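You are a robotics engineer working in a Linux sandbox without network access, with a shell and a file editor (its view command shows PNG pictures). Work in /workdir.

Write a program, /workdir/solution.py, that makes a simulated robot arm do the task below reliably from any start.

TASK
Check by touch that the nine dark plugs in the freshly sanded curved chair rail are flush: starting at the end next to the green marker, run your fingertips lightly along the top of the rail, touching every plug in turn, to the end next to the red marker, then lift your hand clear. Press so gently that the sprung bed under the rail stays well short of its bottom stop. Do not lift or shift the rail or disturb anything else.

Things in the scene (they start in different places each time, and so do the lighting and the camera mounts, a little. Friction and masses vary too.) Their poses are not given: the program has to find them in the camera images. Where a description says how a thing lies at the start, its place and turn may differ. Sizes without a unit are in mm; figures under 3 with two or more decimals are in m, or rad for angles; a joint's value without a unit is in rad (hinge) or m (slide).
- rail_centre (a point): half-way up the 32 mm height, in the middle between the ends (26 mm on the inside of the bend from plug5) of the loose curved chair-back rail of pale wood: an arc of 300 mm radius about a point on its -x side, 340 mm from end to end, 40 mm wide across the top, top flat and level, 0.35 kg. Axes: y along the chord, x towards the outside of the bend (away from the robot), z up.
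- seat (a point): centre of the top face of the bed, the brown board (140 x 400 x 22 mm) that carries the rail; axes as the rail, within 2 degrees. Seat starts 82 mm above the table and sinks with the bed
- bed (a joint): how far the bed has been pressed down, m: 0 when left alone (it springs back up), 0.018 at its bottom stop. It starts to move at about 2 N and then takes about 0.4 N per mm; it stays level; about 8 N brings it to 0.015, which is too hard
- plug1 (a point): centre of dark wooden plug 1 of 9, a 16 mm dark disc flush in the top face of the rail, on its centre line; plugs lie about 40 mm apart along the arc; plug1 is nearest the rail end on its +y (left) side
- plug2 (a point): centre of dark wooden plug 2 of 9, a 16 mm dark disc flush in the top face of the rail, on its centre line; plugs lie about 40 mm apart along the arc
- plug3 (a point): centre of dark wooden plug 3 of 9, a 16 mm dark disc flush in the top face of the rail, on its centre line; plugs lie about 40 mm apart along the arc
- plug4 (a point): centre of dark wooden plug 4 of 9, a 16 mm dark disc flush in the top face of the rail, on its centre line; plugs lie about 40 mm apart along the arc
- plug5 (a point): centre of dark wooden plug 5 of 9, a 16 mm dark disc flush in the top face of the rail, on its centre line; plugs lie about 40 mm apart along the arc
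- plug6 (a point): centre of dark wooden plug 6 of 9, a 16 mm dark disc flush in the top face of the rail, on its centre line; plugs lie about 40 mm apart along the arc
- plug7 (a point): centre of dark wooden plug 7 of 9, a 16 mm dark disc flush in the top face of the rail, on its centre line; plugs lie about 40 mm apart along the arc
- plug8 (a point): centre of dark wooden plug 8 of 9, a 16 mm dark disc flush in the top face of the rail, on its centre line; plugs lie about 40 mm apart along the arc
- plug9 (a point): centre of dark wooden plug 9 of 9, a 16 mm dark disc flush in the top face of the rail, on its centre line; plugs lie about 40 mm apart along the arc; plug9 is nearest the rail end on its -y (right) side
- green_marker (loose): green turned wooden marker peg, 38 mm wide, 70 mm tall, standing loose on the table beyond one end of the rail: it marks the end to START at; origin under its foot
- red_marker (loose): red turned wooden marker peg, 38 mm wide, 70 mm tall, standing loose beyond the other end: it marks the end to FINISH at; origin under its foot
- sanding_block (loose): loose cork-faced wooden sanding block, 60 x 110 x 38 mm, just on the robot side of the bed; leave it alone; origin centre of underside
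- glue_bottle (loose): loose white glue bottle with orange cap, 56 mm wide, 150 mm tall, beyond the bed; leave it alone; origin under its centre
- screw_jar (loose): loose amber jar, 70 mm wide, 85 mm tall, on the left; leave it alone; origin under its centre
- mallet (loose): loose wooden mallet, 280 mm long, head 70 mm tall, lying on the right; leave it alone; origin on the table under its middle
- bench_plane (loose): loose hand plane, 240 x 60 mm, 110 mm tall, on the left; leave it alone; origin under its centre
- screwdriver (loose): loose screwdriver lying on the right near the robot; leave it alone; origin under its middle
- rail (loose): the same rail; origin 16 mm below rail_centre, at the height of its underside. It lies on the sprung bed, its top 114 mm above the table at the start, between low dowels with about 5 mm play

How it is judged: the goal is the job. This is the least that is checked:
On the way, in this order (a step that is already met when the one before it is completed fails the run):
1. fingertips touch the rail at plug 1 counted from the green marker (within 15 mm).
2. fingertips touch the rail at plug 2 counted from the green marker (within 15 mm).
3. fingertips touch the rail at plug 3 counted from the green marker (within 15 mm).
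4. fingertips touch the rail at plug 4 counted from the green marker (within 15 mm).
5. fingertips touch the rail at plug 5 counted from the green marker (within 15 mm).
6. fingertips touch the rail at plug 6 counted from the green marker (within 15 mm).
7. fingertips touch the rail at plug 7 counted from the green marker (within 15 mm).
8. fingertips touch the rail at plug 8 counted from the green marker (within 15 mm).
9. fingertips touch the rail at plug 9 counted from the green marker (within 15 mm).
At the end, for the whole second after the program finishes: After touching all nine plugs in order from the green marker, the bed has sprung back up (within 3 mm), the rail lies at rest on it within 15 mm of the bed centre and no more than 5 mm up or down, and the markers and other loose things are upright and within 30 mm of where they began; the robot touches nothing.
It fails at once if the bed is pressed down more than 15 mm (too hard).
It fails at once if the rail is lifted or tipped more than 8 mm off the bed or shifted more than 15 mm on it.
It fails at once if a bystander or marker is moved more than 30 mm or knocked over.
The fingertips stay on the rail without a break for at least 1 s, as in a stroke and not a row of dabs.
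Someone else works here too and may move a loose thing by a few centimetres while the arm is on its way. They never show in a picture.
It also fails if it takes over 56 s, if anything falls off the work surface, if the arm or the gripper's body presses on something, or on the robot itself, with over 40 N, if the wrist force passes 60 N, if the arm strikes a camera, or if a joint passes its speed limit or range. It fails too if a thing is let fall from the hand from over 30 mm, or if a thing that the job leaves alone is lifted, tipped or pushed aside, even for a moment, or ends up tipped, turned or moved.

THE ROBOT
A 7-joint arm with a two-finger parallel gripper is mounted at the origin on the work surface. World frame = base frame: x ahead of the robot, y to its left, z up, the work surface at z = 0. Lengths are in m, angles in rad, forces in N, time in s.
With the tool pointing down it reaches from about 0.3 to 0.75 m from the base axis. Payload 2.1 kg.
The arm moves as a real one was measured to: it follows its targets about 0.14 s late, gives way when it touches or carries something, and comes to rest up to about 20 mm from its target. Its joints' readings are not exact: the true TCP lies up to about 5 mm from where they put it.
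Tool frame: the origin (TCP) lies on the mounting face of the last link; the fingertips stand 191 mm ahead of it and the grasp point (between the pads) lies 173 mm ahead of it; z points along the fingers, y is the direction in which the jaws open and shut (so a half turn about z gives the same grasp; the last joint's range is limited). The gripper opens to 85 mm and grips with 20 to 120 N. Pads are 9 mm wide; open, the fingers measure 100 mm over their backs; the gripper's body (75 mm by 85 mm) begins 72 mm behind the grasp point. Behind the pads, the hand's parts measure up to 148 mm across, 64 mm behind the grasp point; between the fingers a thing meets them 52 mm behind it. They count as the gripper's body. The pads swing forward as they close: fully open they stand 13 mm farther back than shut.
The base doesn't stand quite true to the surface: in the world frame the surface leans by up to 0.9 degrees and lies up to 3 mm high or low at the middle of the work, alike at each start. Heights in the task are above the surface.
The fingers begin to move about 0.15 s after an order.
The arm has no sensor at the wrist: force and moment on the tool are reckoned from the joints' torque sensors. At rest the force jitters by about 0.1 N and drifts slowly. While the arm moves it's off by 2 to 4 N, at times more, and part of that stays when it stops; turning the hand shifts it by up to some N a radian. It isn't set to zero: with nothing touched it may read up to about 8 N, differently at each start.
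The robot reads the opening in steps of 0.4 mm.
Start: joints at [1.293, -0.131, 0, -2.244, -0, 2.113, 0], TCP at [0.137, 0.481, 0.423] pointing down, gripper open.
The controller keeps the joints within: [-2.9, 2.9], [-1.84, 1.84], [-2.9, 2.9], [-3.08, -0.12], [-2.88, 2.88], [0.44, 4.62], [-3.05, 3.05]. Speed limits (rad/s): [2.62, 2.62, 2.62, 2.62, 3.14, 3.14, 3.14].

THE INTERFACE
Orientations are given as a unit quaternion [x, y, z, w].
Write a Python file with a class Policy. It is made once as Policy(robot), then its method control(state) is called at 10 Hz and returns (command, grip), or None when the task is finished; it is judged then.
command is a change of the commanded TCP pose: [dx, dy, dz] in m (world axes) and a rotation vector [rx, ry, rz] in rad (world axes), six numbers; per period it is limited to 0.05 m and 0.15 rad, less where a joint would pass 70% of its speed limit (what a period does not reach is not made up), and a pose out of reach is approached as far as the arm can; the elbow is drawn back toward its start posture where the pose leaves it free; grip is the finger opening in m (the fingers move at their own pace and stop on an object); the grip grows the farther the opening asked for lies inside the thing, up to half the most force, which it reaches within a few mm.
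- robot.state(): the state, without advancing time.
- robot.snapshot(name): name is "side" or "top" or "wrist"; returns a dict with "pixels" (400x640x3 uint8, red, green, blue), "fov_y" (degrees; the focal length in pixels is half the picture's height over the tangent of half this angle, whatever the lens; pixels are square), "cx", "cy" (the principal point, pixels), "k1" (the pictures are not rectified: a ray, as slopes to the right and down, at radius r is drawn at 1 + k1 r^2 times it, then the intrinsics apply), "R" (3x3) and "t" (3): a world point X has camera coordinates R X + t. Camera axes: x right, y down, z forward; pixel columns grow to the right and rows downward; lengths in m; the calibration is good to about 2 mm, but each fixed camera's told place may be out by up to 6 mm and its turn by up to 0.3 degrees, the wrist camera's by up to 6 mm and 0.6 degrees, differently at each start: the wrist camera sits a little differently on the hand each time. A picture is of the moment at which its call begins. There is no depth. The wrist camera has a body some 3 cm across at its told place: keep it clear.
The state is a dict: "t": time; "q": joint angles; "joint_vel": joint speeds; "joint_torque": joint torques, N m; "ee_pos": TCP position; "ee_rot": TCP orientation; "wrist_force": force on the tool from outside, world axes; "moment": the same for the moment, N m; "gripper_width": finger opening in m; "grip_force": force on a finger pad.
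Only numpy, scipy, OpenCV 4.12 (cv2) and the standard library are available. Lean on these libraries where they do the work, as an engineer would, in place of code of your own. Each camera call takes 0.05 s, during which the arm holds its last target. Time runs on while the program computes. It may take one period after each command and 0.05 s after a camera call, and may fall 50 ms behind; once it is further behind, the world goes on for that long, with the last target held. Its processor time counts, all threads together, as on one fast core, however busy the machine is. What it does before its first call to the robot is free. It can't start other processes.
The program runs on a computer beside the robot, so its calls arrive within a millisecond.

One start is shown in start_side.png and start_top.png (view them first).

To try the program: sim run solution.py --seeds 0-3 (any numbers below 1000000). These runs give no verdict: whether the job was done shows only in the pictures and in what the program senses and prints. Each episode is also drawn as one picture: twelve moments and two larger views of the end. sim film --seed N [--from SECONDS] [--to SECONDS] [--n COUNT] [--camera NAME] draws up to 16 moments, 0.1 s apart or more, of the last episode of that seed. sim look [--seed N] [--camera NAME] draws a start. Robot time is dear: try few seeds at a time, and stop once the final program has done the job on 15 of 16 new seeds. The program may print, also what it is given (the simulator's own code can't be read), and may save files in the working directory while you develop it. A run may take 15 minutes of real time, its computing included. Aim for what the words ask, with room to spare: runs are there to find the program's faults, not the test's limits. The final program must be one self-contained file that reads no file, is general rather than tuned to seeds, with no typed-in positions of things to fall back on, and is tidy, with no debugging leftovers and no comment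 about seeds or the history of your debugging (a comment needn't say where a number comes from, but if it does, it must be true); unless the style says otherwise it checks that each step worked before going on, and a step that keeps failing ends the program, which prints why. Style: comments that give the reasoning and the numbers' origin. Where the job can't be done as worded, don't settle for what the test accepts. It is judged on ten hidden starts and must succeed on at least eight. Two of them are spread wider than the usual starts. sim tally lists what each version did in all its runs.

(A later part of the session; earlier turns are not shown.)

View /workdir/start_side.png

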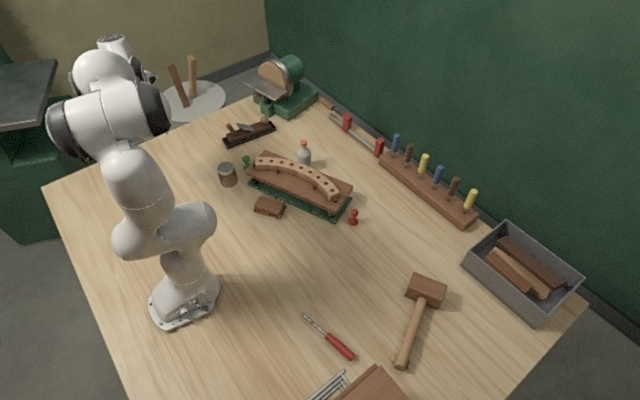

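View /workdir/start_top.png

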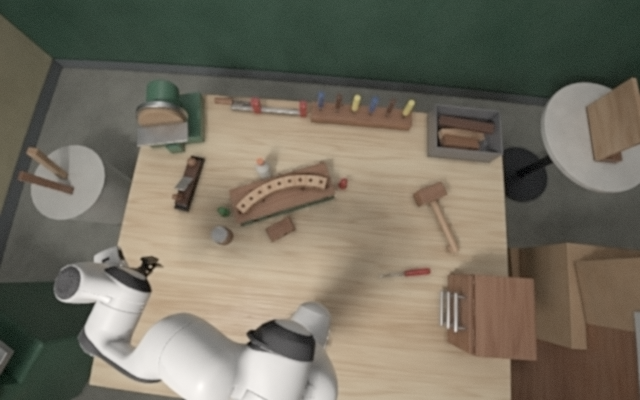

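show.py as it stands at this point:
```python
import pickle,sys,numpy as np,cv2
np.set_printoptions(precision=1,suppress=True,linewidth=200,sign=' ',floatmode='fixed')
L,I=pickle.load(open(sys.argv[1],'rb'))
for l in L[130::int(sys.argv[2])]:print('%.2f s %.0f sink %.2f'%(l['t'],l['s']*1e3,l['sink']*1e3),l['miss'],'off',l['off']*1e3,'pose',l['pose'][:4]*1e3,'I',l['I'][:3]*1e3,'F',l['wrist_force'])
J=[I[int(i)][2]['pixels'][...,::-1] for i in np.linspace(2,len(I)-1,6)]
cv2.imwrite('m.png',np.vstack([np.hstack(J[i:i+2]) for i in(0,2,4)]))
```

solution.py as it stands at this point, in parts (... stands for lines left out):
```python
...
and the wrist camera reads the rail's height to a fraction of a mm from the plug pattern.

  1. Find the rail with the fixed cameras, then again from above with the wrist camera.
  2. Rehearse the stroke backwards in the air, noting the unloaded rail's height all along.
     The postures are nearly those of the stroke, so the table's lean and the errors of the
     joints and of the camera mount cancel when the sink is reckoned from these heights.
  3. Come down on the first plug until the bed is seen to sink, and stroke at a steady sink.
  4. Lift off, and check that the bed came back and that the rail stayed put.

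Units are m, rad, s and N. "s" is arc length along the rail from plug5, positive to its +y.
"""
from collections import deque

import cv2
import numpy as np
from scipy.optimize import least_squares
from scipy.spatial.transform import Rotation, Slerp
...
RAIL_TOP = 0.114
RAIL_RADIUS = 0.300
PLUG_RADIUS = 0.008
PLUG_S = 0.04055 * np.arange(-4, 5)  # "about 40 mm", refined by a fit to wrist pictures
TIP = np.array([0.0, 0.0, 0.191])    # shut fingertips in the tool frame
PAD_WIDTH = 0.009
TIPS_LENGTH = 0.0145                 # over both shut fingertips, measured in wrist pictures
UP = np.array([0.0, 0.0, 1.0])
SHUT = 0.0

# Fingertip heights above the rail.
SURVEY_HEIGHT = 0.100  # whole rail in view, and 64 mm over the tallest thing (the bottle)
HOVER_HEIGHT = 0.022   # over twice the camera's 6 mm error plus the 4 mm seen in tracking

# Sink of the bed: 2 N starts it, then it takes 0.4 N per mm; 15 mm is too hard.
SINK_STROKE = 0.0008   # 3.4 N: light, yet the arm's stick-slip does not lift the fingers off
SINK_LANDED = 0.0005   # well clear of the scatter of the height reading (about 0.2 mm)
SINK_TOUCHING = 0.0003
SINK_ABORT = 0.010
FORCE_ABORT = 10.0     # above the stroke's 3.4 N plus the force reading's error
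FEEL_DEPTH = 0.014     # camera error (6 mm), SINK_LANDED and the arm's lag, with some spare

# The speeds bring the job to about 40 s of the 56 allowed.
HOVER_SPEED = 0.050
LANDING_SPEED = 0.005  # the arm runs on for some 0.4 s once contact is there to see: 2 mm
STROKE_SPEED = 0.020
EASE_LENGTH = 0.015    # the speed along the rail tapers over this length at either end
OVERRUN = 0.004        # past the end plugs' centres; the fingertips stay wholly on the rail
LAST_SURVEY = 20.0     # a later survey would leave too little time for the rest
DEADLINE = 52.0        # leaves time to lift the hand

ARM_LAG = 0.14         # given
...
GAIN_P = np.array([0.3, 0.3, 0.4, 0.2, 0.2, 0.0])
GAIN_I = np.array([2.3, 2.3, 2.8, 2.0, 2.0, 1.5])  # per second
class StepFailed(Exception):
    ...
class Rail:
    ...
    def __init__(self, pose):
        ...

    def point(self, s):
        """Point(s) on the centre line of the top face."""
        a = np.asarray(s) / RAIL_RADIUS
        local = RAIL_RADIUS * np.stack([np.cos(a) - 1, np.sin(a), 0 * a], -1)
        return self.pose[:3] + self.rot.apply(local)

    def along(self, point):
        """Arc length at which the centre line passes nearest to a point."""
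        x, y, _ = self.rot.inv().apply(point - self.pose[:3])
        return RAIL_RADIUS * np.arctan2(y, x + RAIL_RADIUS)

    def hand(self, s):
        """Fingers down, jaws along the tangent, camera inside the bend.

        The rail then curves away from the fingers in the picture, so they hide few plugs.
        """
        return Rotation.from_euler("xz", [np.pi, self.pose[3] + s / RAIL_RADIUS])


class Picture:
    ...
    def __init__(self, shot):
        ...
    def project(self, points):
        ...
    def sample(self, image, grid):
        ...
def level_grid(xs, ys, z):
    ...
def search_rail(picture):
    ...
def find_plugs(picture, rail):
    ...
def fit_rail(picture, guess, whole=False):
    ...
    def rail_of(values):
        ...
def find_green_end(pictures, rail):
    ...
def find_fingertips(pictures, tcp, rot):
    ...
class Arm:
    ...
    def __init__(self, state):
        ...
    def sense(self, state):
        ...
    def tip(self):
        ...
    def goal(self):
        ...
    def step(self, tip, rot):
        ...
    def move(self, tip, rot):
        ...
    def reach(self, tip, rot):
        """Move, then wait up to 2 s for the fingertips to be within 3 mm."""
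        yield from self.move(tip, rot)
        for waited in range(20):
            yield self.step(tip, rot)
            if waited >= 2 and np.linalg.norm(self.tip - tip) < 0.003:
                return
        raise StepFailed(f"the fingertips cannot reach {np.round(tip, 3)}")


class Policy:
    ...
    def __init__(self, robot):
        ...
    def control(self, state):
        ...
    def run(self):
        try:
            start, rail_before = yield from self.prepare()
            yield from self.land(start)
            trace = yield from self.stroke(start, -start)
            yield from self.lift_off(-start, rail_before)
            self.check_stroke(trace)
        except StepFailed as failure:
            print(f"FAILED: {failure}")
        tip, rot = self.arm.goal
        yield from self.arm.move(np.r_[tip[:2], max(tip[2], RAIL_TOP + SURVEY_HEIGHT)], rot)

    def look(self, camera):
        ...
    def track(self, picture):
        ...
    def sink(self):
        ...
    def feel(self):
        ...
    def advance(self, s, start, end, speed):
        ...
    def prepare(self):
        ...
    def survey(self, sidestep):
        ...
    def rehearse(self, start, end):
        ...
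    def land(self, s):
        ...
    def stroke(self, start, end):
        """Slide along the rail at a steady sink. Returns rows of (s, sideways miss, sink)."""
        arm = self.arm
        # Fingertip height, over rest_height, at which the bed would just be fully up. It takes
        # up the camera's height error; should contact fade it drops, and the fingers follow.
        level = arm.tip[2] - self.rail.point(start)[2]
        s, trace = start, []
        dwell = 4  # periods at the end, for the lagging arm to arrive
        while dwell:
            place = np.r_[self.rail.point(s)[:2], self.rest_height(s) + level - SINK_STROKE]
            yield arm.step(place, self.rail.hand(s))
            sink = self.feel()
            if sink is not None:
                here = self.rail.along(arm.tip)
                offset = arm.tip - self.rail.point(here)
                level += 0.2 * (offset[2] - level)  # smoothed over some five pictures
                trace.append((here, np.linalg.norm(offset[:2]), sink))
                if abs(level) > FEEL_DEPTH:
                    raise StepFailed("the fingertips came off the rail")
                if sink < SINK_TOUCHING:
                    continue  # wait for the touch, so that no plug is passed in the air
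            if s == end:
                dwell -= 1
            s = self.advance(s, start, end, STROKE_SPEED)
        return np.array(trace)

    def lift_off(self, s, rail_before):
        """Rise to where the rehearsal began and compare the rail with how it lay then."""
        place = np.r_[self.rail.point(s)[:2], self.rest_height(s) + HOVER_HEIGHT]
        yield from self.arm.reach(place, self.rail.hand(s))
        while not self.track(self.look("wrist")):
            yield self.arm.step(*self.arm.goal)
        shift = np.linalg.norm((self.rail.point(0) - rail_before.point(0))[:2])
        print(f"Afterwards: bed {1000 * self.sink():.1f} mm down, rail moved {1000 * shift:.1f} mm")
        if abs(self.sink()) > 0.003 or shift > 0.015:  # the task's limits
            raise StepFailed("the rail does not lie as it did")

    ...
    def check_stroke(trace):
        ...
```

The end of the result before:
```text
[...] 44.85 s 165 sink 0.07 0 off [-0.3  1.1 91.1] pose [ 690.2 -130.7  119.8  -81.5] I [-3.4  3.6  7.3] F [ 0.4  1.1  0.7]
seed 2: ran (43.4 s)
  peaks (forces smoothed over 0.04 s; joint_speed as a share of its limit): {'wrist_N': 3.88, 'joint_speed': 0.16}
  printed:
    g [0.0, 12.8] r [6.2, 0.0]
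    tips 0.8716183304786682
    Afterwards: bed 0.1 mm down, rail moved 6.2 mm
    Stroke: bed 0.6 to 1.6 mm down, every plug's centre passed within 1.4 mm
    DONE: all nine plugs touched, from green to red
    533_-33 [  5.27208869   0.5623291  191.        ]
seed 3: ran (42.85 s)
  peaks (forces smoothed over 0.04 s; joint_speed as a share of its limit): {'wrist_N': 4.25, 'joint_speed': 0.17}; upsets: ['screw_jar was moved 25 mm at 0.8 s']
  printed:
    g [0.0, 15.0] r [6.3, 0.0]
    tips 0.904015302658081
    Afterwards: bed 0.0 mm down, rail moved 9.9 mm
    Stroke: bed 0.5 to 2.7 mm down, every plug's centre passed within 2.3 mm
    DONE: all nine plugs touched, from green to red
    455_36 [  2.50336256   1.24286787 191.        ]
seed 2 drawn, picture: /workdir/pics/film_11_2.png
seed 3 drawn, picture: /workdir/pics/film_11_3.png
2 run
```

```bash
cd /workdir; sed 's/"xz", \[np.pi, /"xz", [np.pi + 0.22, /; s/self.stroke(start, -start)/self.stroke(start, .5*start)/; s/self.lift_off(-start/self.lift_off(.5*start/' dev.py > tilt.py; sim run tilt.py --seeds 2;  python3 show.py $(ls -t d/r_*|head -1) 2
```

```text
seed 2: ran (31.1 s)
  peaks (forces smoothed over 0.04 s; joint_speed as a share of its limit): {'wrist_N': 3.66, 'joint_speed': 0.17}
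  printed:
    g [0.0, 13.3] r [5.2, 0.0]
    tips 0.8631079196929932
    Afterwards: bed -0.1 mm down, rail moved 7.3 mm
    Stroke: bed 0.1 to 1.3 mm down, every plug's centre passed within 244.1 mm
    FAILED: only 3 plugs were surely touched
    533_-33 [  5.27280449   0.56292219 191.        ]
seed 2 drawn, picture: /workdir/pics/film_12_2.png
1 run
16.15 s -166 sink -0.07 0 off [-1.2  0.9 20.1] pose [ 531.4  -44.0  112.5 -350.4] I [-3.0 -3.3  0.9] F [-2.4  0.9 -3.3]
16.45 s -166 sink -0.06 0 off [-1.1  0.9 20.0] pose [ 531.4  -44.0  112.5 -350.3] I [-2.1 -3.9 -0.8] F [-2.2  0.9 -3.3]
16.75 s -167 sink -0.08 0 off [-1.1  0.9 18.6] pose [ 531.3  -44.0  112.6 -350.4] I [-1.1 -4.3 -1.7] F [-2.4  0.3 -3.4]
17.05 s -167 sink -0.04 0 off [-1.0  0.9 16.4] pose [ 531.4  -44.1  112.5 -350.4] I [ 0.0 -4.5 -1.4] F [-2.5 -0.3 -3.9]
17.35 s -167 sink -0.10 0 off [-0.9  0.7 15.1] pose [ 531.3  -44.1  112.6 -350.4] I [ 1.2 -4.6 -1.2] F [-2.7  0.1 -3.8]
17.65 s -168 sink -0.09 0 off [-0.6  0.4 13.7] pose [ 531.3  -44.1  112.6 -350.2] I [ 2.4 -4.4 -1.1] F [-2.2 -0.4 -4.4]
17.95 s -168 sink -0.01 0 off [-0.5  0.3 11.8] pose [ 531.4  -44.1  112.5 -350.2] I [ 3.8 -3.8 -0.7] F [-2.9 -0.6 -4.3]
18.25 s -168 sink -0.09 0 off [-0.5  0.3 10.5] pose [ 531.3  -44.1  112.6 -350.3] I [ 5.1 -3.3 -0.3] F [-2.2 -0.1 -3.0]
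18.55 s -167 sink -0.05 0 off [-0.5  0.4  9.3] pose [ 531.3  -44.1  112.5 -350.2] I [ 5.8 -3.2 -0.2] F [-2.8  0.4 -3.4]
18.85 s -167 sink 0.16 0 off [-0.4  0.2  7.8] pose [ 531.5  -44.1  112.3 -350.4] I [ 6.3 -3.2 -0.1] F [-2.4  0.5 -3.1]
19.15 s -166 sink 0.15 0 off [-0.3  0.2  6.4] pose [ 531.5  -44.1  112.3 -350.4] I [ 6.6 -3.2  0.0] F [-2.9  1.0 -3.3]
19.45 s -166 sink 0.13 0 off [-0.1  0.0  5.1] pose [ 531.4  -44.1  112.3 -350.3] I [ 6.7 -3.3 -0.0] F [-2.3  1.0 -3.5]
19.75 s -166 sink 0.19 0 off [-0.0 -0.1  3.6] pose [ 531.5  -44.2  112.3 -350.3] I [ 6.7 -3.2 -0.1] F [-2.7  0.7 -3.5]
20.05 s -166 sink 0.18 0 off [ 0.1 -0.2  2.3] pose [ 531.5  -44.2  112.3 -350.5] I [ 6.6 -3.2 -0.2] F [-3.3  1.0 -2.6]
20.35 s -166 sink 0.22 0 off [ 0.1 -0.2  2.3] pose [ 531.5  -44.1  112.3 -350.3] I [ 6.4 -3.1 -1.3] F [-3.8  1.0 -2.4]
20.65 s -166 sink 0.73 0 off [ 0.1 -0.2  2.3] pose [ 531.6  -44.1  111.7 -349.4] I [ 6.1 -3.0 -2.7] F [-3.8  1.0 -2.2]
20.95 s -166 sink 1.34 0 off [ 0.1 -0.2  2.2] pose [ 531.6  -44.1  111.1 -349.2] I [ 5.9 -2.9 -2.8] F [-3.9  0.5 -2.2]
21.25 s -166 sink 1.15 0 off [ 0.1 -0.2  2.2] pose [ 531.7  -44.0  111.3 -348.0] I [ 6.4 -2.3 -2.4] F [-4.2 -0.0 -2.6]
21.55 s -166 sink 0.07 0 off [ 0.0 -0.1  2.2] pose [ 533.4  -42.3  112.4 -340.0] I [ 6.8 -1.1 -2.8] F [-3.5 -0.7 -3.1]
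21.85 s -166 sink 0.53 0 off [ 0.0 -0.1  2.3] pose [ 536.3  -39.5  111.9 -327.9] I [ 6.8  0.1 -3.1] F [-4.6 -2.7 -2.1]
22.15 s -163 sink 1.19 0 off [-0.1  0.0  2.2] pose [ 537.9  -39.3  111.2 -319.5] I [ 7.1  2.2 -2.8] F [-4.0 -2.6 -1.5]
22.45 s -155 sink 1.07 0 off [ 0.4 -0.5  2.2] pose [ 538.1  -39.2  111.3 -317.6] I [ 7.4  3.6 -2.4] F [-4.0 -3.9 -1.7]
22.75 s -149 sink 0.94 0 off [ 0.7 -0.8  2.1] pose [ 538.2  -39.1  111.4 -315.8] I [ 7.4  4.7 -2.1] F [-4.4 -4.8 -1.6]
23.05 s -143 sink 0.87 0 off [ 1.0 -1.1  2.2] pose [ 538.3  -39.0  111.5 -317.1] I [ 7.4  5.9 -2.0] F [-4.9 -3.8 -0.5]
23.35 s -137 sink 0.83 0 off [ 0.9 -0.9  2.3] pose [ 538.4  -38.9  111.5 -317.2] I [ 7.3  7.1 -2.0] F [-5.1 -3.1 -0.4]
23.65 s -131 sink 0.72 0 off [ 0.5 -0.6  2.2] pose [ 538.3  -38.8  111.6 -317.1] I [ 7.2  7.9 -2.1] F [-5.2 -3.4 -0.3]
23.95 s -124 sink 0.72 0 off [ 0.4 -0.4  2.2] pose [ 538.4  -38.7  111.5 -317.4] I [ 7.1  8.3 -2.1] F [-4.4 -3.0  1.3]
24.25 s -118 sink 0.78 0 off [ 0.2 -0.2  2.2] pose [ 538.4  -38.6  111.4 -317.1] I [ 7.1  8.5 -2.2] F [-2.9 -2.7  0.6]
24.55 s -112 sink 0.87 0 off [ 0.1 -0.1  2.3] pose [ 538.5  -38.5  111.3 -316.9] I [ 7.0  8.6 -2.2] F [-2.9 -3.7  0.1]
24.85 s -106 sink 0.95 0 off [ 0.0 -0.1  2.4] pose [ 538.6  -38.3  111.2 -316.2] I [ 6.8  8.6 -2.2] F [-4.2 -5.0  0.3]
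25.15 s -100 sink 0.85 0 off [ 0.2 -0.2  2.3] pose [ 538.6  -38.3  111.3 -316.8] I [ 6.6  8.4 -2.2] F [-2.6 -4.0 -1.2]
25.45 s -93 sink 0.76 0 off [ 0.2 -0.2  2.3] pose [ 538.6  -38.2  111.4 -316.7] I [ 6.3  8.2 -2.2] F [-4.0 -3.8 -2.4]
25.75 s -88 sink 0.77 0 off [ 0.2 -0.2  2.3] pose [ 538.6  -38.1  111.3 -316.7] I [ 5.8  7.8 -2.2] F [-4.3 -4.6 -1.1]
26.05 s -85 sink 0.77 0 off [ 0.2 -0.2  2.3] pose [ 538.6  -38.0  111.3 -316.7] I [ 5.4  7.5 -2.3] F [-2.5 -4.2 -0.6]
26.35 s -83 sink 0.75 0 off [ 0.2 -0.2  2.3] pose [ 538.6  -38.0  111.3 -316.8] I [ 4.9  7.0 -2.4] F [-3.2 -5.3 -1.3]
26.65 s -82 sink 0.76 0 off [ 0.2 -0.2  2.3] pose [ 538.6  -37.9  111.3 -316.8] I [ 4.3  6.5 -2.4] F [-3.5 -5.9 -1.7]
26.95 s -82 sink 0.75 0 off [ 0.2 -0.1  2.3] pose [ 538.6  -37.9  111.3 -316.8] I [ 3.7  5.9 -2.5] F [-3.6 -6.0 -1.7]
27.15 s -82 sink 0.75 0 off [ 0.2 -0.2  2.6] pose [ 538.6  -37.9  111.3 -316.8] I [ 3.3  5.4 -2.1] F [-3.3 -5.6 -2.4]
27.35 s -80 sink 0.75 0 off [-0.4  0.2  3.8] pose [ 538.6  -37.9  111.3 -316.8] I [ 2.7  4.5 -0.7] F [-3.0 -3.3 -4.4]
27.55 s -78 sink 0.74 0 off [ 0.2 -0.2  6.4] pose [ 538.6  -37.9  111.3 -316.8] I [ 1.5  2.6  2.5] F [-2.8 -4.0 -3.8]
27.75 s -77 sink 0.73 0 off [ 1.9 -1.4 11.8] pose [ 538.6  -37.9  111.3 -316.8] I [-0.8  0.7  6.2] F [-1.8 -2.0 -3.7]
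27.95 s -78 sink 0.74 0 off [ 1.9 -1.6 19.7] pose [ 538.6  -37.9  111.3 -316.8] I [-3.1 -0.7  8.1] F [-2.2 -1.8 -3.5]
28.15 s -80 sink 0.74 0 off [ 2.4 -2.0 24.7] pose [ 538.6  -37.9  111.3 -316.8] I [-5.1 -1.3  7.4] F [-0.8 -0.9 -3.7]
28.35 s -81 sink 0.75 0 off [ 1.7 -1.6 24.0] pose [ 538.6  -37.9  111.3 -316.8] I [-6.7 -1.5  6.4] F [-1.0 -1.2 -3.5]
28.60 s -82 sink -0.06 0 off [ 0.2 -0.5 21.4] pose [ 538.8  -37.8  112.1 -317.2] I [-7.6 -1.9  6.5] F [-0.5 -1.7 -3.6]
28.80 s -83 sink -0.05 0 off [ 0.9 -1.0 23.3] pose [ 538.8  -37.8  112.1 -317.2] I [-8.1 -1.9  7.7] F [ 0.1 -2.4 -2.9]
29.00 s -83 sink -0.05 0 off [ 0.0 -0.6 33.7] pose [ 538.8  -37.8  112.1 -317.2] I [-8.4 -1.7  9.2] F [-0.8 -1.2 -3.9]
29.20 s -83 sink -0.05 0 off [-2.4  0.7 53.0] pose [ 538.8  -37.8  112.1 -317.2] I [-7.5 -1.9 10.1] F [-1.8 -3.5 -3.4]
29.40 s -82 sink -0.05 0 off [-2.4  0.3 75.2] pose [ 538.8  -37.8  112.1 -317.2] I [-6.6 -2.4  9.2] F [-3.7 -1.3 -3.4]
29.60 s -82 sink -0.06 0 off [-1.6 -0.5 91.1] pose [ 538.8  -37.8  112.1 -317.2] I [-6.0 -2.7  8.2] F [-3.5 -1.4 -2.7]
29.80 s -82 sink -0.06 0 off [-1.1 -1.1 99.8] pose [ 538.8  -37.8  112.1 -317.2] I [-5.9 -2.8  8.1] F [-3.4 -2.2 -3.0]
```

```bash
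cd /workdir; python3 - <<'E'
s=open('solution.py').read()
def rep(a,b):
    global s
    assert s.count(a)==1,a
    s=s.replace(a,b)
rep("SINK_STROKE = 0.0008   # 3.4 N:","SINK_STROKE = 0.0025   # 3 N:")
rep("SINK_LANDED = 0.0005","SINK_LANDED = 0.0012")
rep("SINK_TOUCHING = 0.0003","SINK_TOUCHING = 0.0007")
rep("stroke's 3.4 N","stroke's 3 N")
rep("about 40 s of","about 43 s of")
rep("LANDING_SPEED = 0.005  # the arm runs on for some 0.4 s once contact is there to see: 2 mm","LANDING_SPEED = 0.005  # slow, as the arm runs on for some 0.4 s after the bed gives")
rep("to be within 3 mm.","to be within 6 mm.")
rep("self.tip - tip) < 0.003:","self.tip - tip) < 0.006:  # sticks ~3 mm off")
rep("""and that the rail stayed put.
""","""and the rail lies between its dowels.

Known limit: the fingertips grip the rail better than the bed does, even at the 2 N that just
moves the bed, so the stroke slides the rail through the play of its dowels. The program
follows the rail as it goes and prints how far it went.
""")
rep('''    def along(self''','''    def centre(self):
        """The middle between the ends, 26 mm inside the bend from plug5, on the top plane."""
        return self.pose[:3] + self.rot.apply([-0.026, 0, 0])

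    def along(self''')
rep("(self.rail.point(0) - rail_before.point(0))","(self.rail.centre() - rail_before.centre())")
rep("s, trace = start, []","s, path, trace = start, self.rail, []")
rep("""            place = np.r_[self.rail.point(s)[:2], self.rest_height(s) + level - SINK_STROKE]
            yield arm.step(place, self.rail.hand(s))
""","""            # The path follows the rail only slowly: chasing a rail that the fingers themselves
            # are dragging would speed it into its dowels.
            path = Rail(path.pose + 0.15 * (self.rail.pose - path.pose))
            place = np.r_[path.point(s)[:2], self.rest_height(s) + level - SINK_STROKE]
            yield arm.step(place, path.hand(s))
""")
open('solution.py','w').write(s)
E
sim run solution.py --seeds 100-103
```

```text
seed 100: ran (43.8 s)
  peaks (forces smoothed over 0.04 s; joint_speed as a share of its limit): {'wrist_N': 5.19, 'joint_speed': 0.2}
  printed:
    Afterwards: bed -0.1 mm down, rail moved 7.0 mm
    Stroke: bed 1.8 to 3.3 mm down, every plug's centre passed within 2.1 mm
    DONE: all nine plugs touched, from green to red
seed 101: ran (42.7 s)
  peaks (forces smoothed over 0.04 s; joint_speed as a share of its limit): {'wrist_N': 5.59, 'joint_speed': 0.21}
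  printed:
    Afterwards: bed -0.1 mm down, rail moved 6.5 mm
    Stroke: bed 2.0 to 3.8 mm down, every plug's centre passed within 2.4 mm
    DONE: all nine plugs touched, from green to red
seed 102: ran (41.9 s)
  peaks (forces smoothed over 0.04 s; joint_speed as a share of its limit): {'wrist_N': 5.46, 'joint_speed': 0.18}
  printed:
    Afterwards: bed -0.1 mm down, rail moved 7.6 mm
    Stroke: bed 1.8 to 4.4 mm down, every plug's centre passed within 2.1 mm
    DONE: all nine plugs touched, from green to red
seed 103: ran (42.8 s)
  peaks (forces smoothed over 0.04 s; joint_speed as a share of its limit): {'wrist_N': 3.96, 'joint_speed': 0.22}; upsets: ['screw_jar was moved 18 mm at 1.0 s']
  printed:
    Afterwards: bed 0.3 mm down, rail moved 5.1 mm
    Stroke: bed 2.0 to 3.2 mm down, every plug's centre passed within 1.5 mm
    DONE: all nine plugs touched, from green to red
seed 100 drawn, picture: /workdir/pics/film_16_100.png
seed 101 drawn, picture: /workdir/pics/film_16_101.png
seed 102 drawn, picture: /workdir/pics/film_16_102.png
seed 103 drawn, picture: /workdir/pics/film_16_103.png
4 run
```

View /workdir/pics/film_16_100.png

```bash
cd /workdir; sim run solution.py --seeds 104-109
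```

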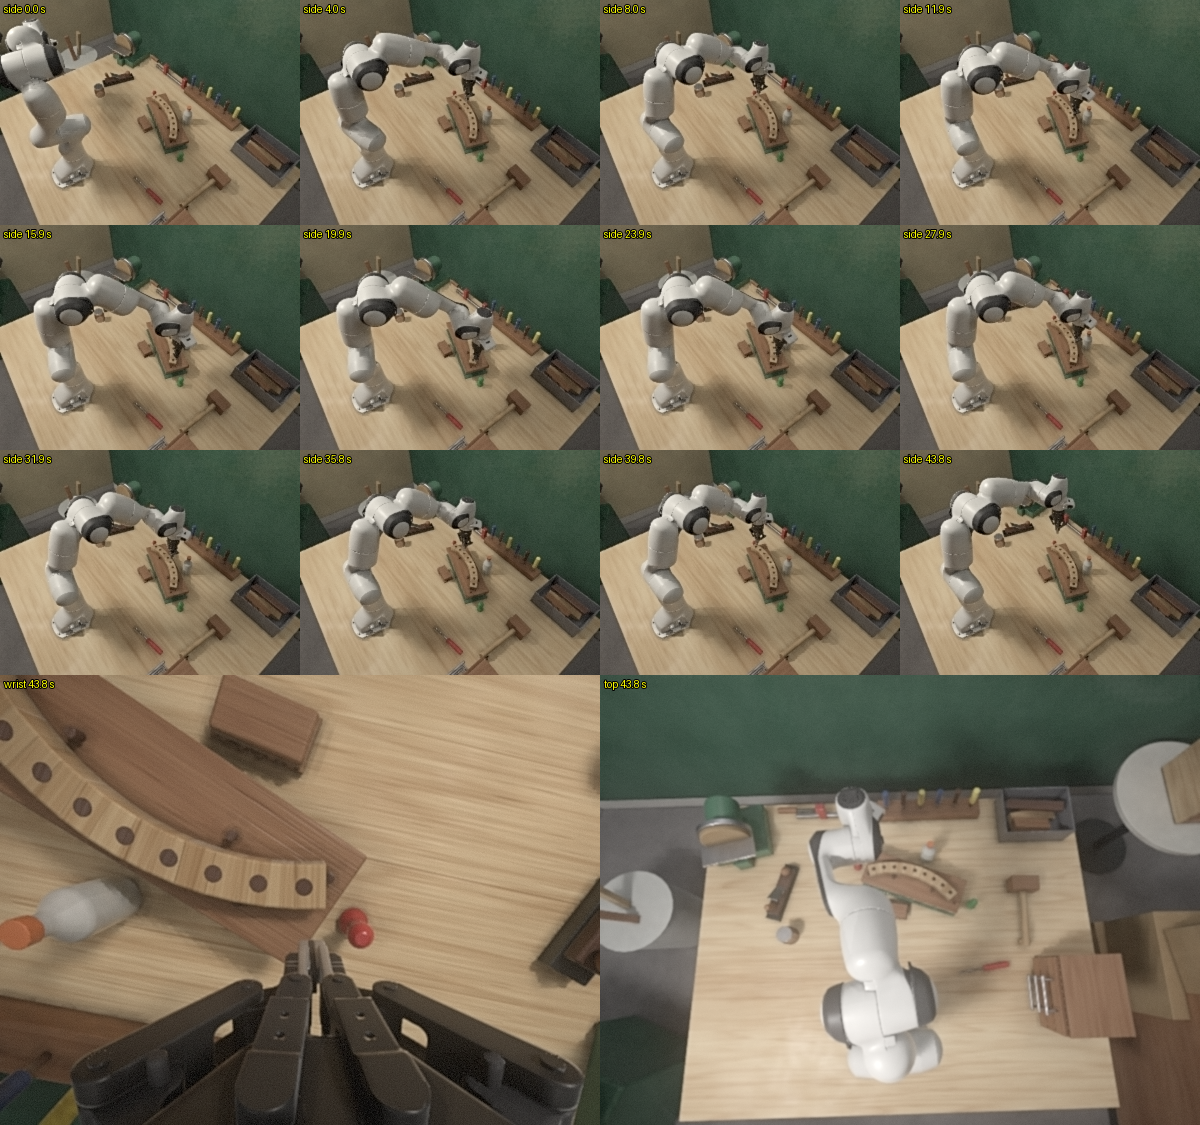

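```text
seed 104: ran (43.85 s)
  peaks (forces smoothed over 0.04 s; joint_speed as a share of its limit): {'wrist_N': 5.06, 'joint_speed': 0.16}
  printed:
    Afterwards: bed -0.1 mm down, rail moved 7.1 mm
    Stroke: bed 1.9 to 3.6 mm down, every plug's centre passed within 1.5 mm
    DONE: all nine plugs touched, from green to red
seed 105: ran (43.4 s)
  peaks (forces smoothed over 0.04 s; joint_speed as a share of its limit): {'wrist_N': 5.8, 'joint_speed': 0.19}
  printed:
    Afterwards: bed 0.2 mm down, rail moved 6.4 mm
    Stroke: bed 2.2 to 4.7 mm down, every plug's centre passed within 2.1 mm
    DONE: all nine plugs touched, from green to red
seed 106: ran (43.1 s)
  peaks (forces smoothed over 0.04 s; joint_speed as a share of its limit): {'wrist_N': 4.99, 'joint_speed': 0.22}
  printed:
    Afterwards: bed 0.0 mm down, rail moved 8.1 mm
    Stroke: bed 1.6 to 4.4 mm down, every plug's centre passed within 2.6 mm
    DONE: all nine plugs touched, from green to red
seed 107: ran (41.7 s)
  peaks (forces smoothed over 0.04 s; joint_speed as a share of its limit): {'wrist_N': 4.72, 'joint_speed': 0.16}
  printed:
    Afterwards: bed 0.0 mm down, rail moved 7.6 mm
    Stroke: bed 1.8 to 4.6 mm down, every plug's centre passed within 2.4 mm
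    DONE: all nine plugs touched, from green to red
seed 108: ran (42.65 s)
  peaks (forces smoothed over 0.04 s; joint_speed as a share of its limit): {'wrist_N': 4.88, 'joint_speed': 0.18}; upsets: ['screw_jar was moved 27 mm at 1.5 s']
  printed:
    Afterwards: bed 0.0 mm down, rail moved 5.4 mm
    Stroke: bed 1.7 to 3.3 mm down, every plug's centre passed within 1.5 mm
    DONE: all nine plugs touched, from green to red
seed 109: ran (43.2 s)
  peaks (forces smoothed over 0.04 s; joint_speed as a share of its limit): {'wrist_N': 5.36, 'joint_speed': 0.23}
  printed:
    Afterwards: bed 0.1 mm down, rail moved 8.9 mm
    Stroke: bed 1.9 to 4.3 mm down, every plug's centre passed within 2.9 mm
    DONE: all nine plugs touched, from green to red
seed 104 drawn, picture: /workdir/pics/film_22_104.png
seed 105 drawn, picture: /workdir/pics/film_22_105.png
seed 106 drawn, picture: /workdir/pics/film_22_106.png
seed 107 drawn, picture: /workdir/pics/film_22_107.png
seed 108 drawn, picture: /workdir/pics/film_22_108.png
seed 109 drawn, picture: /workdir/pics/film_22_109.png
6 run
```

```bash
cd /workdir; sim run solution.py --seeds 110-115; sim tally; python3 -c "
import cv2,glob,numpy as np
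I=[cv2.resize(cv2.imread(glob.glob(f'pics/film_*_{s}.png')[0])[675:],(640,240),interpolation=cv2.INTER_AREA) for s in range(100,116)]
cv2.imwrite('m.png',np.vstack([np.hstack(I[i:i+2]) for i in range(0,16,2)]))"; sed -n 1,65p solution.py
```

View /workdir/m.png

```text
seed 110: ran (43.1 s)
  peaks (forces smoothed over 0.04 s; joint_speed as a share of its limit): {'wrist_N': 4.66, 'joint_speed': 0.18}
  printed:
    Afterwards: bed -0.0 mm down, rail moved 4.2 mm
    Stroke: bed 1.8 to 4.5 mm down, every plug's centre passed within 1.8 mm
    DONE: all nine plugs touched, from green to red
seed 111: ran (42.15 s)
  peaks (forces smoothed over 0.04 s; joint_speed as a share of its limit): {'wrist_N': 4.76, 'joint_speed': 0.22}
  printed:
    Afterwards: bed 0.1 mm down, rail moved 7.7 mm
    Stroke: bed 2.1 to 4.4 mm down, every plug's centre passed within 2.4 mm
    DONE: all nine plugs touched, from green to red
seed 112: ran (43.0 s)
  peaks (forces smoothed over 0.04 s; joint_speed as a share of its limit): {'wrist_N': 4.98, 'joint_speed': 0.16}
  printed:
    Afterwards: bed -0.1 mm down, rail moved 5.9 mm
    Stroke: bed 2.0 to 4.7 mm down, every plug's centre passed within 1.3 mm
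    DONE: all nine plugs touched, from green to red
seed 113: ran (43.05 s)
  peaks (forces smoothed over 0.04 s; joint_speed as a share of its limit): {'wrist_N': 5.28, 'joint_speed': 0.2}
  printed:
    Afterwards: bed 0.0 mm down, rail moved 9.5 mm
    Stroke: bed 1.8 to 4.6 mm down, every plug's centre passed within 1.4 mm
    DONE: all nine plugs touched, from green to red
seed 114: ran (42.5 s)
  peaks (forces smoothed over 0.04 s; joint_speed as a share of its limit): {'wrist_N': 4.17, 'joint_speed': 0.22}
  printed:
    Afterwards: bed 0.3 mm down, rail moved 7.6 mm
    Stroke: bed 2.0 to 3.4 mm down, every plug's centre passed within 1.3 mm
    DONE: all nine plugs touched, from green to red
seed 115: ran (40.8 s)
  peaks (forces smoothed over 0.04 s; joint_speed as a share of its limit): {'wrist_N': 4.98, 'joint_speed': 0.18}
  printed:
    Afterwards: bed -0.2 mm down, rail moved 10.0 mm
    Stroke: bed 1.8 to 4.4 mm down, every plug's centre passed within 2.4 mm
    DONE: all nine plugs touched, from green to red
seed 110 drawn, picture: /workdir/pics/film_28_110.png
seed 111 drawn, picture: /workdir/pics/film_28_111.png
seed 112 drawn, picture: /workdir/pics/film_28_112.png
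seed 113 drawn, picture: /workdir/pics/film_28_113.png
seed 114 drawn, picture: /workdir/pics/film_28_114.png
seed 115 drawn, picture: /workdir/pics/film_28_115.png
6 run
version 1, snap.py: 6 runs, on seeds 1-6; peak wrist force 0 N, highest fall 0 mm
version 2, probe.py: 1 runs, on seeds 3; peak wrist force 6 N, highest fall 0 mm
version 3, dev.py: 1 runs, on seeds 6; peak wrist force 5 N, highest fall 0 mm
version 4, dev.py: 3 runs, on seeds 2-3,6; peak wrist force 4 N, highest fall 0 mm
version 5, tilt.py: 1 runs, on seeds 2; peak wrist force 4 N, highest fall 0 mm
version 6, solution.py as it stands: 16 runs, on seeds 100-115; peak wrist force 6 N, highest fall 0 mm
"""Stroke the nine plugs of a curved rail on a sprung bed, from the green marker to the red.

The wrist force is 2 to 4 N off while the arm moves, as much as the whole touch should
weigh, so it serves only as a guard. The bed is the better gauge: it sinks 1 mm per 0.4 N,
and the wrist camera reads the rail's height to a fraction of a mm from the plug pattern.

  1. Find the rail with the fixed cameras, then again from above with the wrist camera.
  2. Rehearse the stroke backwards in the air, noting the unloaded rail's height all along.
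     The postures are nearly those of the stroke, so the table's lean and the errors of the
     joints and of the camera mount cancel when the sink is reckoned from these heights.
  3. Come down on the first plug until the bed is seen to sink, and stroke at a steady sink.
  4. Lift off, and check that the bed came back and the rail lies between its dowels.

Known limit: the fingertips grip the rail better than the bed does, even at the 2 N that just
moves the bed, so the stroke slides the rail through the play of its dowels. The program
follows the rail as it goes and prints how far it went.

Units are m, rad, s and N. "s" is arc length along the rail from plug5, positive to its +y.
"""
from collections import deque

import cv2
import numpy as np
from scipy.optimize import least_squares
from scipy.spatial.transform import Rotation, Slerp

# Geometry, from the task description unless noted.
RAIL_TOP = 0.114
RAIL_RADIUS = 0.300
PLUG_RADIUS = 0.008
PLUG_S = 0.04055 * np.arange(-4, 5)  # "about 40 mm", refined by a fit to wrist pictures
TIP = np.array([0.0, 0.0, 0.191])    # shut fingertips in the tool frame
PAD_WIDTH = 0.009
TIPS_LENGTH = 0.0145                 # over both shut fingertips, measured in wrist pictures
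UP = np.array([0.0, 0.0, 1.0])
SHUT = 0.0

# Fingertip heights above the rail.
SURVEY_HEIGHT = 0.100  # whole rail in view, and 64 mm over the tallest thing (the bottle)
HOVER_HEIGHT = 0.022   # over twice the camera's 6 mm error plus the 4 mm seen in tracking

# Sink of the bed: 2 N starts it, then it takes 0.4 N per mm; 15 mm is too hard.
SINK_STROKE = 0.0025   # 3 N: light, yet the arm's stick-slip does not lift the fingers off
SINK_LANDED = 0.0012   # well clear of the scatter of the height reading (about 0.2 mm)
SINK_TOUCHING = 0.0007
SINK_ABORT = 0.010
FORCE_ABORT = 10.0     # above the stroke's 3 N plus the force reading's error
FEEL_DEPTH = 0.014     # camera error (6 mm), SINK_LANDED and the arm's lag, with some spare

# The speeds bring the job to about 43 s of the 56 allowed.
HOVER_SPEED = 0.050
LANDING_SPEED = 0.005  # slow, as the arm runs on for some 0.4 s after the bed gives
STROKE_SPEED = 0.020
EASE_LENGTH = 0.015    # the speed along the rail tapers over this length at either end
OVERRUN = 0.004        # past the end plugs' centres; the fingertips stay wholly on the rail
LAST_SURVEY = 20.0     # a later survey would leave too little time for the rest
DEADLINE = 52.0        # leaves time to lift the hand

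ARM_LAG = 0.14         # given
# The arm stops short of its target, so a PI loop closes on the measured pose. The gains
# are moderate because a command takes about two periods to show in that pose.
GAIN_P = np.array([0.3, 0.3, 0.4, 0.2, 0.2, 0.0])
GAIN_I = np.array([2.3, 2.3, 2.8, 2.0, 2.0, 1.5])  # per second
```

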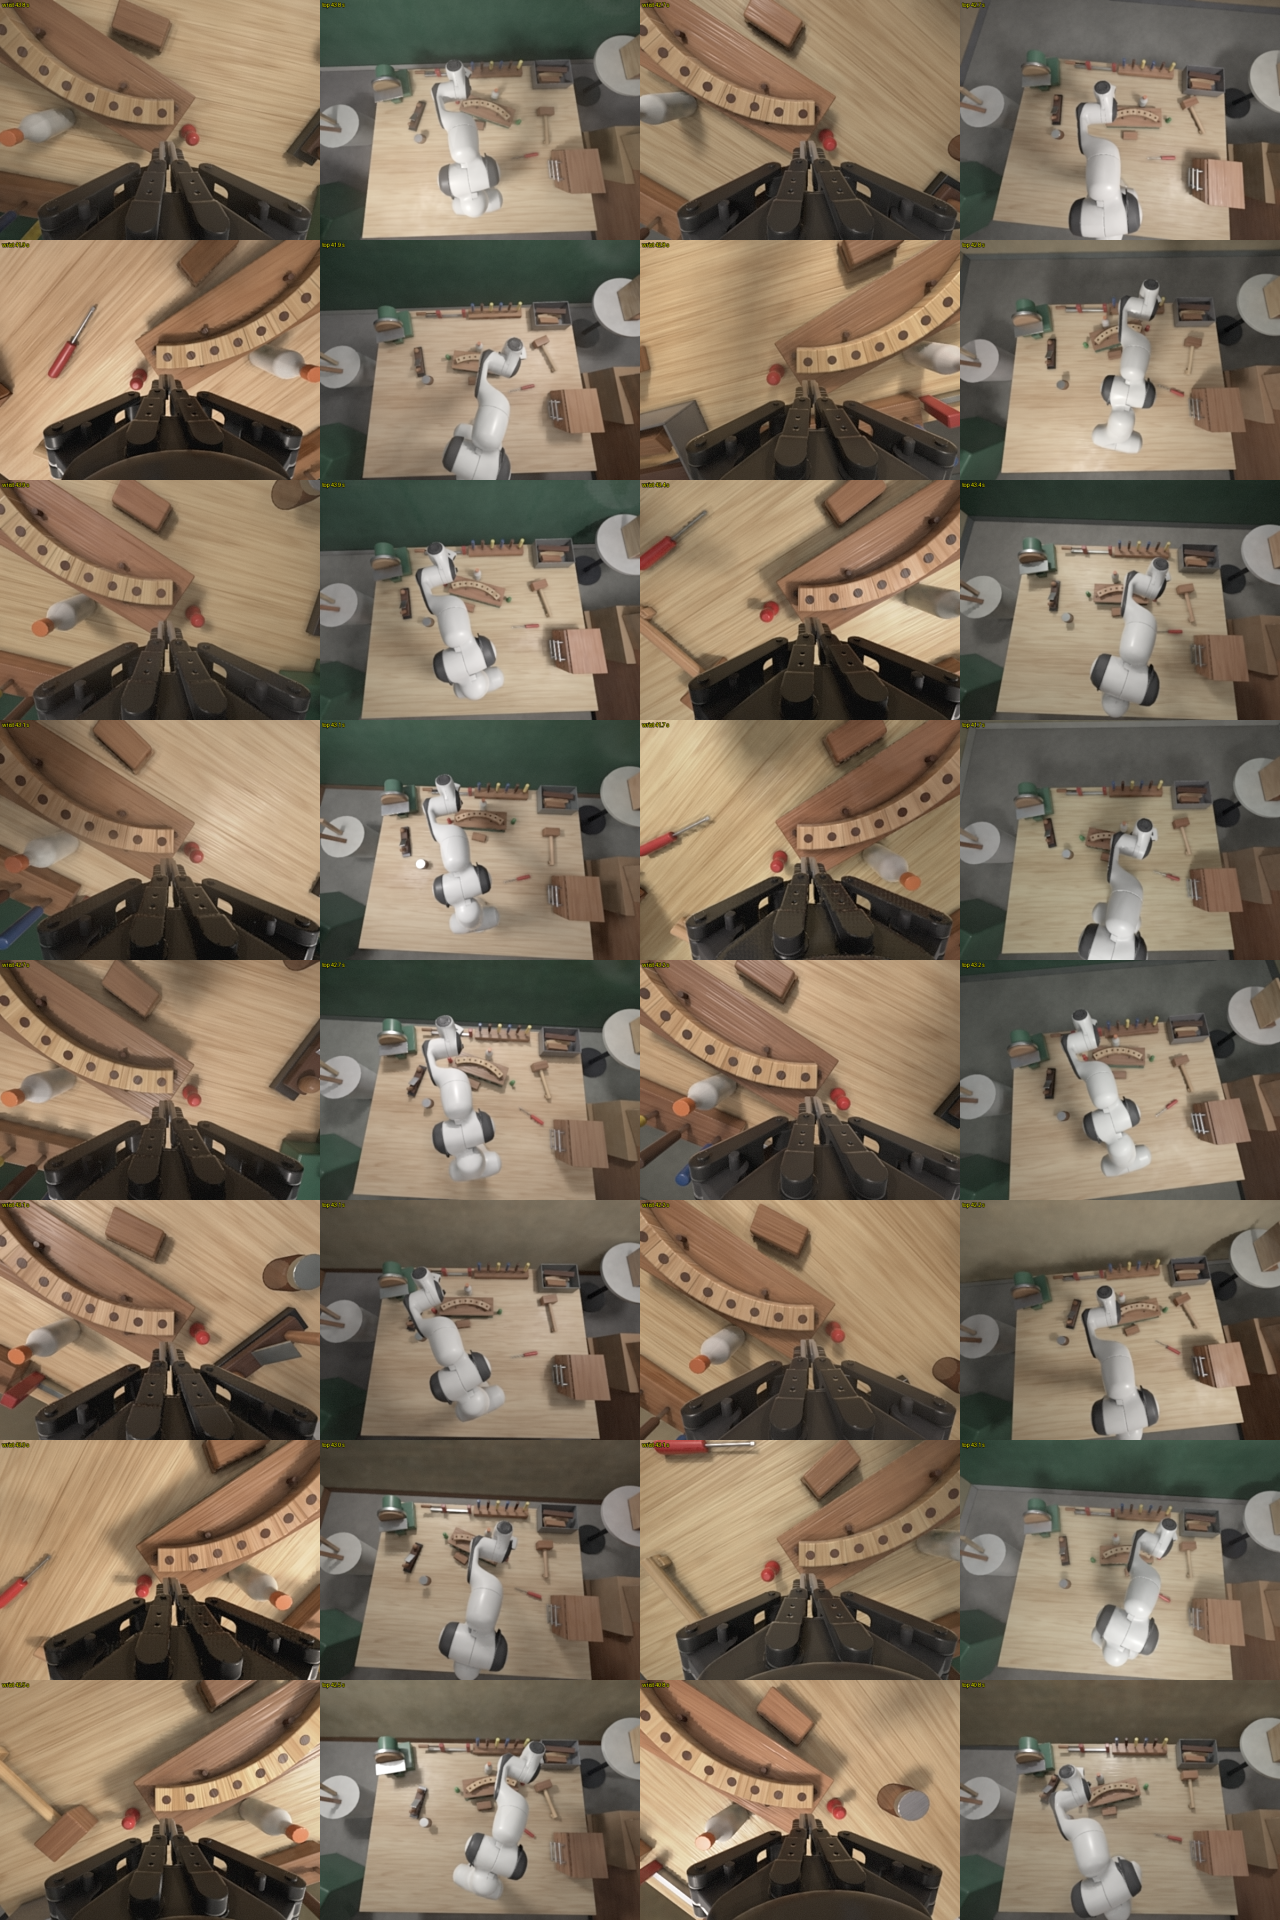

